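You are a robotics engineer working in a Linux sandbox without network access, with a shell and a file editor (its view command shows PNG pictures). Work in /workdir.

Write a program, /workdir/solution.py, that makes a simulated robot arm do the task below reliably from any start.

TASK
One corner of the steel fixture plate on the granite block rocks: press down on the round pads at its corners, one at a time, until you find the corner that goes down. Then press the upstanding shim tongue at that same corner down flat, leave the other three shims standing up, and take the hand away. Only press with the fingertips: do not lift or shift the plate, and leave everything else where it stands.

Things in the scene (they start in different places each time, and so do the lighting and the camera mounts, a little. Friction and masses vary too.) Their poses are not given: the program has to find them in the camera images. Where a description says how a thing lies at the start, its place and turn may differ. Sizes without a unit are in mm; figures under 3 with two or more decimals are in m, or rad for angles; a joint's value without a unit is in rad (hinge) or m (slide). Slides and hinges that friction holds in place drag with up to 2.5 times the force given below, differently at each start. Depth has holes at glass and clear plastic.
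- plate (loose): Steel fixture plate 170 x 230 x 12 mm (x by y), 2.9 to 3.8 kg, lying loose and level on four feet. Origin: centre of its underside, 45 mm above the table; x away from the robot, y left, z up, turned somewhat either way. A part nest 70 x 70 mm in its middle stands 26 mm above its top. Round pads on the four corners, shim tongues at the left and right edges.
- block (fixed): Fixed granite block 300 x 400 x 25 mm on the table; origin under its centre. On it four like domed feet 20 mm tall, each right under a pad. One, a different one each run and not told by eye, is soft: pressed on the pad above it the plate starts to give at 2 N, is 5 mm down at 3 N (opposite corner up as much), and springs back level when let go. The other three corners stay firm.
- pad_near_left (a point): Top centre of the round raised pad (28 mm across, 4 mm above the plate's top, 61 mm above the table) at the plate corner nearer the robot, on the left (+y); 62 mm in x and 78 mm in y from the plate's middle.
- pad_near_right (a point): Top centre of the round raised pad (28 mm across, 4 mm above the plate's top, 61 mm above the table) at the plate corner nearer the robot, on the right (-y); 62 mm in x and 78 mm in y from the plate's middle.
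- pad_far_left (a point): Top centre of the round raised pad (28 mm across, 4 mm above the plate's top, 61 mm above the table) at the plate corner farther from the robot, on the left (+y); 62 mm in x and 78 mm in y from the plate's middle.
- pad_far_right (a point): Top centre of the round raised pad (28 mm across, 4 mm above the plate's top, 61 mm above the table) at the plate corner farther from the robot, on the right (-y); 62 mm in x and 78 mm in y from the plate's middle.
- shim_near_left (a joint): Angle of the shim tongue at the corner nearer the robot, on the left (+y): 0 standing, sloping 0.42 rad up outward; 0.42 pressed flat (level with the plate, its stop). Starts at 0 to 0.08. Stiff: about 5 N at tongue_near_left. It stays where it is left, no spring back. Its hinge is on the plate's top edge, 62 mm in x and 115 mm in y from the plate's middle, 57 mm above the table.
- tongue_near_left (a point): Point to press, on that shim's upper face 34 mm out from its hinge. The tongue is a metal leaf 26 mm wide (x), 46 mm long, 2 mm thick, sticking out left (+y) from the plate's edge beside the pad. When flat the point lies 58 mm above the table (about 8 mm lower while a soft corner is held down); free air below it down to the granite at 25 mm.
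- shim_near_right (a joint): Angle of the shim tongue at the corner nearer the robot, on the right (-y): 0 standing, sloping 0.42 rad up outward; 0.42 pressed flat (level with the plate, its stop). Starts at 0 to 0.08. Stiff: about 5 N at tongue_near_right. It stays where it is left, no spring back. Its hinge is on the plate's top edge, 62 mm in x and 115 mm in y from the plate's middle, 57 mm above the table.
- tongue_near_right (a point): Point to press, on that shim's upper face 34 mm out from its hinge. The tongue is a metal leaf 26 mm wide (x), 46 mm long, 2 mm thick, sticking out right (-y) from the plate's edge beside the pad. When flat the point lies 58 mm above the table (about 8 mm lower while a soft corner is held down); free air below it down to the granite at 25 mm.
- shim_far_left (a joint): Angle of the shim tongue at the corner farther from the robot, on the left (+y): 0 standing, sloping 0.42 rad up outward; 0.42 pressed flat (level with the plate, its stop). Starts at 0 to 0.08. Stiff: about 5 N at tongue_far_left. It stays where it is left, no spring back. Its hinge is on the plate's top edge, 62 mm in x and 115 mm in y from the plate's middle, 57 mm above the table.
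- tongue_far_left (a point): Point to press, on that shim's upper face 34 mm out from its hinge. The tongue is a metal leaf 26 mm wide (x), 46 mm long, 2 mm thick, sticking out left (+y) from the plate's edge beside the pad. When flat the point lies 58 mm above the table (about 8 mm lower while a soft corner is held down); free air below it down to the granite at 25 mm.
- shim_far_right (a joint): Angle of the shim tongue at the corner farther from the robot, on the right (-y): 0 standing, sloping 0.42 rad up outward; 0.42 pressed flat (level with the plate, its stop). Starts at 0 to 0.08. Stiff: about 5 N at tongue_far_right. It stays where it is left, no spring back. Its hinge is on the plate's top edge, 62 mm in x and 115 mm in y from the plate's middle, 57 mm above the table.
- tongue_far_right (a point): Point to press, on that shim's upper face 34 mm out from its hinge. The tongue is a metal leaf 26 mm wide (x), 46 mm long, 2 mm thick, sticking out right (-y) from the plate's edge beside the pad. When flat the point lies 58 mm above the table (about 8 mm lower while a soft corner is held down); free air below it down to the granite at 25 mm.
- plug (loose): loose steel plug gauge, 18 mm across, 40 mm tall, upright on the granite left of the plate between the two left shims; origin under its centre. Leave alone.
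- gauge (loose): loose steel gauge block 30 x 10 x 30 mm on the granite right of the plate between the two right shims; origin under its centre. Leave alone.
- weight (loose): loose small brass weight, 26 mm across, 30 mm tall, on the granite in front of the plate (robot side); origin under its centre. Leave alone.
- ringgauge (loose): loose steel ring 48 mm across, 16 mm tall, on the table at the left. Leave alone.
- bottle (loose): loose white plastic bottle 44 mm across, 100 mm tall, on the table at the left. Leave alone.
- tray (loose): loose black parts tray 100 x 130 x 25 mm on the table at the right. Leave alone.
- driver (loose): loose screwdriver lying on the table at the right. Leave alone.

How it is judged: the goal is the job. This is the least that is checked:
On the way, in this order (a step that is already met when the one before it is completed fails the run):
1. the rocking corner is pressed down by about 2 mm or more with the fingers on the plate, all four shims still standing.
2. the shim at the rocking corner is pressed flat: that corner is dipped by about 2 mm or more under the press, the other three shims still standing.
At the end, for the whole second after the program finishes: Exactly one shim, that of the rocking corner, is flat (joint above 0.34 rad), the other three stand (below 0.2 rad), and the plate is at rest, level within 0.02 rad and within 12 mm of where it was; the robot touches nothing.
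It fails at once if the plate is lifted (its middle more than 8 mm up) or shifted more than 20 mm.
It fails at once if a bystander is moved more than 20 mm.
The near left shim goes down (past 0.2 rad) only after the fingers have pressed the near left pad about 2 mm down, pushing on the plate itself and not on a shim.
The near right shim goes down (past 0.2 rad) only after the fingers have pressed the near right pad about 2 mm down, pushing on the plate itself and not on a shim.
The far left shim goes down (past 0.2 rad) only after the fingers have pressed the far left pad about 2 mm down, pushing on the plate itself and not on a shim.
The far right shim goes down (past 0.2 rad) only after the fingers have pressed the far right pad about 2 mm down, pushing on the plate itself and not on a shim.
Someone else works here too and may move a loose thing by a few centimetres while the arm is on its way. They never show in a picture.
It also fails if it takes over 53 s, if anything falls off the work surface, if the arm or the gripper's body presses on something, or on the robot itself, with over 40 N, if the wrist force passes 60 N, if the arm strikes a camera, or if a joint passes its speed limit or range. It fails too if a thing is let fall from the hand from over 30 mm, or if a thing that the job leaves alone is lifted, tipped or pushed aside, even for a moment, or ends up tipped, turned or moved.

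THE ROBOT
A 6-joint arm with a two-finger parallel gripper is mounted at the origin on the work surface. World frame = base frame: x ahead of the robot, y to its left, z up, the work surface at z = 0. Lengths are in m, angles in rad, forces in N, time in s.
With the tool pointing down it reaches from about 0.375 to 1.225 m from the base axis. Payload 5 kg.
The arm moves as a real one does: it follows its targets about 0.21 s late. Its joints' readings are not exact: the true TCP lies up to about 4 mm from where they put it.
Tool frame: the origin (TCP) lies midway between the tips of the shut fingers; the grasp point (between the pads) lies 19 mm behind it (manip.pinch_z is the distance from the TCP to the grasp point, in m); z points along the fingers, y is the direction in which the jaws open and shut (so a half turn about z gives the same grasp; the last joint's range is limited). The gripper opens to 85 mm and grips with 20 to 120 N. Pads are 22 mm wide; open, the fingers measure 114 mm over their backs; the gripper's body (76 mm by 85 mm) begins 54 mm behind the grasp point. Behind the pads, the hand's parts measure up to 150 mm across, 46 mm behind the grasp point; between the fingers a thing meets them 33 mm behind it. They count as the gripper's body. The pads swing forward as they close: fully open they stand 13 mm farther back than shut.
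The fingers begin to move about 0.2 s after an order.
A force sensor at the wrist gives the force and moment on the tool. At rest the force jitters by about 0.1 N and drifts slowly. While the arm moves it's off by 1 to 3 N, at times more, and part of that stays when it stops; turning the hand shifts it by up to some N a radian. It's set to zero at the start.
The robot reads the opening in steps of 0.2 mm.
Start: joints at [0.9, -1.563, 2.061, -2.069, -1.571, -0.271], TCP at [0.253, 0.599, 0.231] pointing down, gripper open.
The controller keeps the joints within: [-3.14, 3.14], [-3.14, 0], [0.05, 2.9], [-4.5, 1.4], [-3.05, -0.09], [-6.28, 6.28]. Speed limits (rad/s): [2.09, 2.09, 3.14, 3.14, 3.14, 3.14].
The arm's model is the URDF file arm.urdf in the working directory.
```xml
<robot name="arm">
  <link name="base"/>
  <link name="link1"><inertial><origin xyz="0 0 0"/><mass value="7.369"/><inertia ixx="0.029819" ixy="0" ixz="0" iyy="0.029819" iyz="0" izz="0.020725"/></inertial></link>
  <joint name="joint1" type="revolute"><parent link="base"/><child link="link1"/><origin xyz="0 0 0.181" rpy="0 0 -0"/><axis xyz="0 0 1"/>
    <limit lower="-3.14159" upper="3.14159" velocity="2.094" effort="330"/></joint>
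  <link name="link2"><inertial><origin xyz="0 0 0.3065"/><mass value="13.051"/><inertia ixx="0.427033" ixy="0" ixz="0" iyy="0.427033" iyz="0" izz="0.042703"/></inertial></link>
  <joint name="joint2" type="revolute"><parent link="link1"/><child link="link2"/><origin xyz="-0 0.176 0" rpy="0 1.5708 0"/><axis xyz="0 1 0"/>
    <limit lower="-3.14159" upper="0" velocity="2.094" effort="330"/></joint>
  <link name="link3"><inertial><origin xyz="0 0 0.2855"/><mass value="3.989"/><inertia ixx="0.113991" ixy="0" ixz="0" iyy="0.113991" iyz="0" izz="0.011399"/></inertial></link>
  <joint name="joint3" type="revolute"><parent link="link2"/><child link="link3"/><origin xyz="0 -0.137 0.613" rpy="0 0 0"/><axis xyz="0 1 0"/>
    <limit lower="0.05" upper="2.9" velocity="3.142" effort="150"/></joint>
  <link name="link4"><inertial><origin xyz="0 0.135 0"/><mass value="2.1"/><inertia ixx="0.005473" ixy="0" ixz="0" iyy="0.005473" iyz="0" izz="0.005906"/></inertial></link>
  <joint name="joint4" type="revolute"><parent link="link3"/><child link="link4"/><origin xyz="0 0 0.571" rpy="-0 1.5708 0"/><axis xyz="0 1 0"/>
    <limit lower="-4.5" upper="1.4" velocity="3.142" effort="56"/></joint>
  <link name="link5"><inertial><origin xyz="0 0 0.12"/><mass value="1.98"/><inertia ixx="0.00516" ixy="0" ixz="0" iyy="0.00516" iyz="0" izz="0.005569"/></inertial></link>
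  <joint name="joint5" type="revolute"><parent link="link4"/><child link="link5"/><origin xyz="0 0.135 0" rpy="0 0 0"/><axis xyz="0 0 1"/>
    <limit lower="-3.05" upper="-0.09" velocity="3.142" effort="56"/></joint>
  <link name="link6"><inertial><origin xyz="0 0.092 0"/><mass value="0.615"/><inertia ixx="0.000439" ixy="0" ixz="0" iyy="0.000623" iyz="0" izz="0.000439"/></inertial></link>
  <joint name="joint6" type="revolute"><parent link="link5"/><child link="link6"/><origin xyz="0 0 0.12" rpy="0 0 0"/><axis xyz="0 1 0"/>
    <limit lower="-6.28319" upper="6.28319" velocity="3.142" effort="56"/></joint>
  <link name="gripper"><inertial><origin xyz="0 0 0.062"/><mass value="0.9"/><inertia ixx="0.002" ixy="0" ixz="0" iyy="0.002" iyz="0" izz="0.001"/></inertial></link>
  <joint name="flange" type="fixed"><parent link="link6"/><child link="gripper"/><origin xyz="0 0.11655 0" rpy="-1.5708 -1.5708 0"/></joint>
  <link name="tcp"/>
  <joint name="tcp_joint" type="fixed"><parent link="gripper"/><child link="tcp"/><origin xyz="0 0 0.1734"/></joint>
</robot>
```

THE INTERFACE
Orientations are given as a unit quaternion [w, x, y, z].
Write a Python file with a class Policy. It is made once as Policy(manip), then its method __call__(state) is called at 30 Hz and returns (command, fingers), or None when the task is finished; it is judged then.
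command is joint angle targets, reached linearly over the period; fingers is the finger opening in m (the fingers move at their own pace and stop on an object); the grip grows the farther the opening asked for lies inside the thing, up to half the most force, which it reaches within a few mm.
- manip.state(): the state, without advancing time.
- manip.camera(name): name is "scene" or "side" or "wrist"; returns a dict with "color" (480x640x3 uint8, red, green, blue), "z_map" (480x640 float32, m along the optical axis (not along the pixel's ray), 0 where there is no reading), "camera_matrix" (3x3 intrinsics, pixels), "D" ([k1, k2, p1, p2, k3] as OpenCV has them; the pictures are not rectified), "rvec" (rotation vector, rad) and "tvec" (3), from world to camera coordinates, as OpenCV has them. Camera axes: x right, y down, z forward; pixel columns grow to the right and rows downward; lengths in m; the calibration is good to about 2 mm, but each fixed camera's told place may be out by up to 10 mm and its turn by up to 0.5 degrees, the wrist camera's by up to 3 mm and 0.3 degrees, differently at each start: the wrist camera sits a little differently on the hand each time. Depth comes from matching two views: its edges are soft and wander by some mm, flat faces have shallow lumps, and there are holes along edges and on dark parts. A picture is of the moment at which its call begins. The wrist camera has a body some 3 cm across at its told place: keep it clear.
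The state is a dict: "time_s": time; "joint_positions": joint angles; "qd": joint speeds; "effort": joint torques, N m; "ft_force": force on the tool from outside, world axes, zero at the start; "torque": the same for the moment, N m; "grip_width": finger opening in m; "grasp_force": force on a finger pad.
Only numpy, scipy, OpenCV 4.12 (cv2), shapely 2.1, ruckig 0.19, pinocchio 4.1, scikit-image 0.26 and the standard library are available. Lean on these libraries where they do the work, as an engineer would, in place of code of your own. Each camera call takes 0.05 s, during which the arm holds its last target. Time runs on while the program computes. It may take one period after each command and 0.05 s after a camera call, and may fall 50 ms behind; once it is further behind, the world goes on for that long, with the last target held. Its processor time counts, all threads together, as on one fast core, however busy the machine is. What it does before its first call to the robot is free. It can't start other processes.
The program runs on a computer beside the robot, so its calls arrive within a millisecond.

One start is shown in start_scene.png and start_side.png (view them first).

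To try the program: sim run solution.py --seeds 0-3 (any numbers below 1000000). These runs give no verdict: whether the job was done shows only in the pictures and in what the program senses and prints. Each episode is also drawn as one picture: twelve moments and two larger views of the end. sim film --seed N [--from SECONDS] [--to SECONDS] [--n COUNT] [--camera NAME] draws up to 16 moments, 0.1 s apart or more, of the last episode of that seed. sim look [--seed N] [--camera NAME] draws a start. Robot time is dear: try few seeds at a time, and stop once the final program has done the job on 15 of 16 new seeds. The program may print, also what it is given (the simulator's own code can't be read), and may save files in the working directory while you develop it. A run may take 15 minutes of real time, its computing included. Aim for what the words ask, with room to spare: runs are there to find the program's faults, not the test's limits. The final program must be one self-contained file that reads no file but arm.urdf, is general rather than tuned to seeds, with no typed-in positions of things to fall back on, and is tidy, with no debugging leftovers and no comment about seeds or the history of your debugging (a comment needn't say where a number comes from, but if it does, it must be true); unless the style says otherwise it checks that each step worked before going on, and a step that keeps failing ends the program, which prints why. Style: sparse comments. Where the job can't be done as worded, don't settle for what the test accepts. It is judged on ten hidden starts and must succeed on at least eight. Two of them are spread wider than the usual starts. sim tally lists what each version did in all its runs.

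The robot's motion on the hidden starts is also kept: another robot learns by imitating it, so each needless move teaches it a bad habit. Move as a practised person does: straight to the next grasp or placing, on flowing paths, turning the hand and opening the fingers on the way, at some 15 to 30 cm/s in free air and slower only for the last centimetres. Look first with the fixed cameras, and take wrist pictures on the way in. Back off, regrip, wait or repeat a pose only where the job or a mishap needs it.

View /workdir/start_scene.png

View /workdir/start_side.png

```bash
cd /workdir; ls -la; sim --help; sim run --help; sim look --help; nproc; cat arm.urdf | head -50
```

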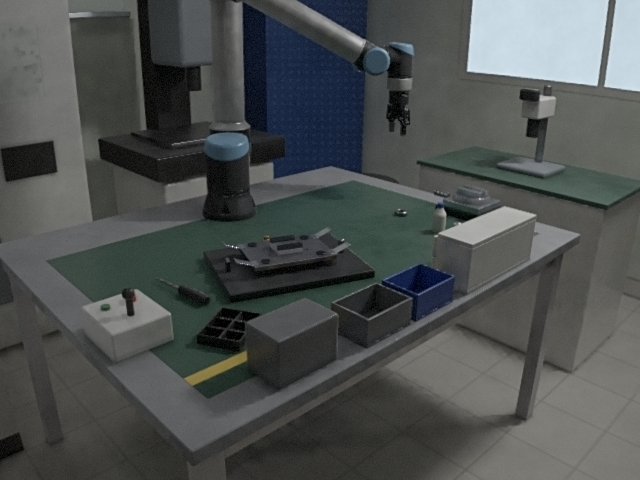

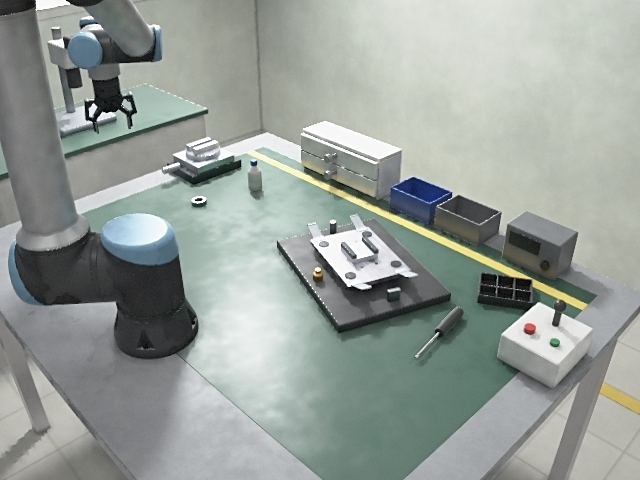

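```text
total 808
drwxr-xr-x  3 agent agent   4096 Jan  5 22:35 .
drwxr-xr-x 23 root  root    4096 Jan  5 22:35 ..
-rw-r--r--  1 agent agent   2861 Jan  1  1970 arm.urdf
drwxr-xr-x  2 agent agent   4096 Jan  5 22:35 pics
-rw-r--r--  1 agent agent 402775 Jan  1  1970 start_scene.png
-rw-r--r--  1 agent agent 403884 Jan  1  1970 start_side.png
usage: sim [-h] {run,look,film,tally} ...

positional arguments:
  {run,look,film,tally}

options:
  -h, --help            show this help message and exit
usage: sim run [-h] [--seeds SEEDS] [--film] program

positional arguments:
  program

options:
  -h, --help     show this help message and exit
  --seeds SEEDS
  --film
usage: sim look [-h] [--seed SEED] [--camera CAMERA]

options:
  -h, --help       show this help message and exit
  --seed SEED
  --camera CAMERA
4
<robot name="arm">
  <link name="base"/>
  <link name="link1"><inertial><origin xyz="0 0 0"/><mass value="7.369"/><inertia ixx="0.029819" ixy="0" ixz="0" iyy="0.029819" iyz="0" izz="0.020725"/></inertial></link>
  <joint name="joint1" type="revolute"><parent link="base"/><child link="link1"/><origin xyz="0 0 0.181" rpy="0 0 -0"/><axis xyz="0 0 1"/>
    <limit lower="-3.14159" upper="3.14159" velocity="2.094" effort="330"/></joint>
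  <link name="link2"><inertial><origin xyz="0 0 0.3065"/><mass value="13.051"/><inertia ixx="0.427033" ixy="0" ixz="0" iyy="0.427033" iyz="0" izz="0.042703"/></inertial></link>
  <joint name="joint2" type="revolute"><parent link="link1"/><child link="link2"/><origin xyz="-0 0.176 0" rpy="0 1.5708 0"/><axis xyz="0 1 0"/>
    <limit lower="-3.14159" upper="0" velocity="2.094" effort="330"/></joint>
  <link name="link3"><inertial><origin xyz="0 0 0.2855"/><mass value="3.989"/><inertia ixx="0.113991" ixy="0" ixz="0" iyy="0.113991" iyz="0" izz="0.011399"/></inertial></link>
  <joint name="joint3" type="revolute"><parent link="link2"/><child link="link3"/><origin xyz="0 -0.137 0.613" rpy="0 0 0"/><axis xyz="0 1 0"/>
    <limit lower="0.05" upper="2.9" velocity="3.142" effort="150"/></joint>
  <link name="link4"><inertial><origin xyz="0 0.135 0"/><mass value="2.1"/><inertia ixx="0.005473" ixy="0" ixz="0" iyy="0.005473" iyz="0" izz="0.005906"/></inertial></link>
  <joint name="joint4" type="revolute"><parent link="link3"/><child link="link4"/><origin xyz="0 0 0.571" rpy="-0 1.5708 0"/><axis xyz="0 1 0"/>
    <limit lower="-4.5" upper="1.4" velocity="3.142" effort="56"/></joint>
  <link name="link5"><inertial><origin xyz="0 0 0.12"/><mass value="1.98"/><inertia ixx="0.00516" ixy="0" ixz="0" iyy="0.00516" iyz="0" izz="0.005569"/></inertial></link>
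  <joint name="joint5" type="revolute"><parent link="link4"/><child link="link5"/><origin xyz="0 0.135 0" rpy="0 0 0"/><axis xyz="0 0 1"/>
    <limit lower="-3.05" upper="-0.09" velocity="3.142" effort="56"/></joint>
  <link name="link6"><inertial><origin xyz="0 0.092 0"/><mass value="0.615"/><inertia ixx="0.000439" ixy="0" ixz="0" iyy="0.000623" iyz="0" izz="0.000439"/></inertial></link>
  <joint name="joint6" type="revolute"><parent link="link5"/><child link="link6"/><origin xyz="0 0 0.12" rpy="0 0 0"/><axis xyz="0 1 0"/>
    <limit lower="-6.28319" upper="6.28319" velocity="3.142" effort="56"/></joint>
  <link name="gripper"><inertial><origin xyz="0 0 0.062"/><mass value="0.9"/><inertia ixx="0.002" ixy="0" ixz="0" iyy="0.002" iyz="0" izz="0.001"/></inertial></link>
  <joint name="flange" type="fixed"><parent link="link6"/><child link="gripper"/><origin xyz="0 0.11655 0" rpy="-1.5708 -1.5708 0"/></joint>
  <link name="tcp"/>
  <joint name="tcp_joint" type="fixed"><parent link="gripper"/><child link="tcp"/><origin xyz="0 0 0.1734"/></joint>
</robot>
```

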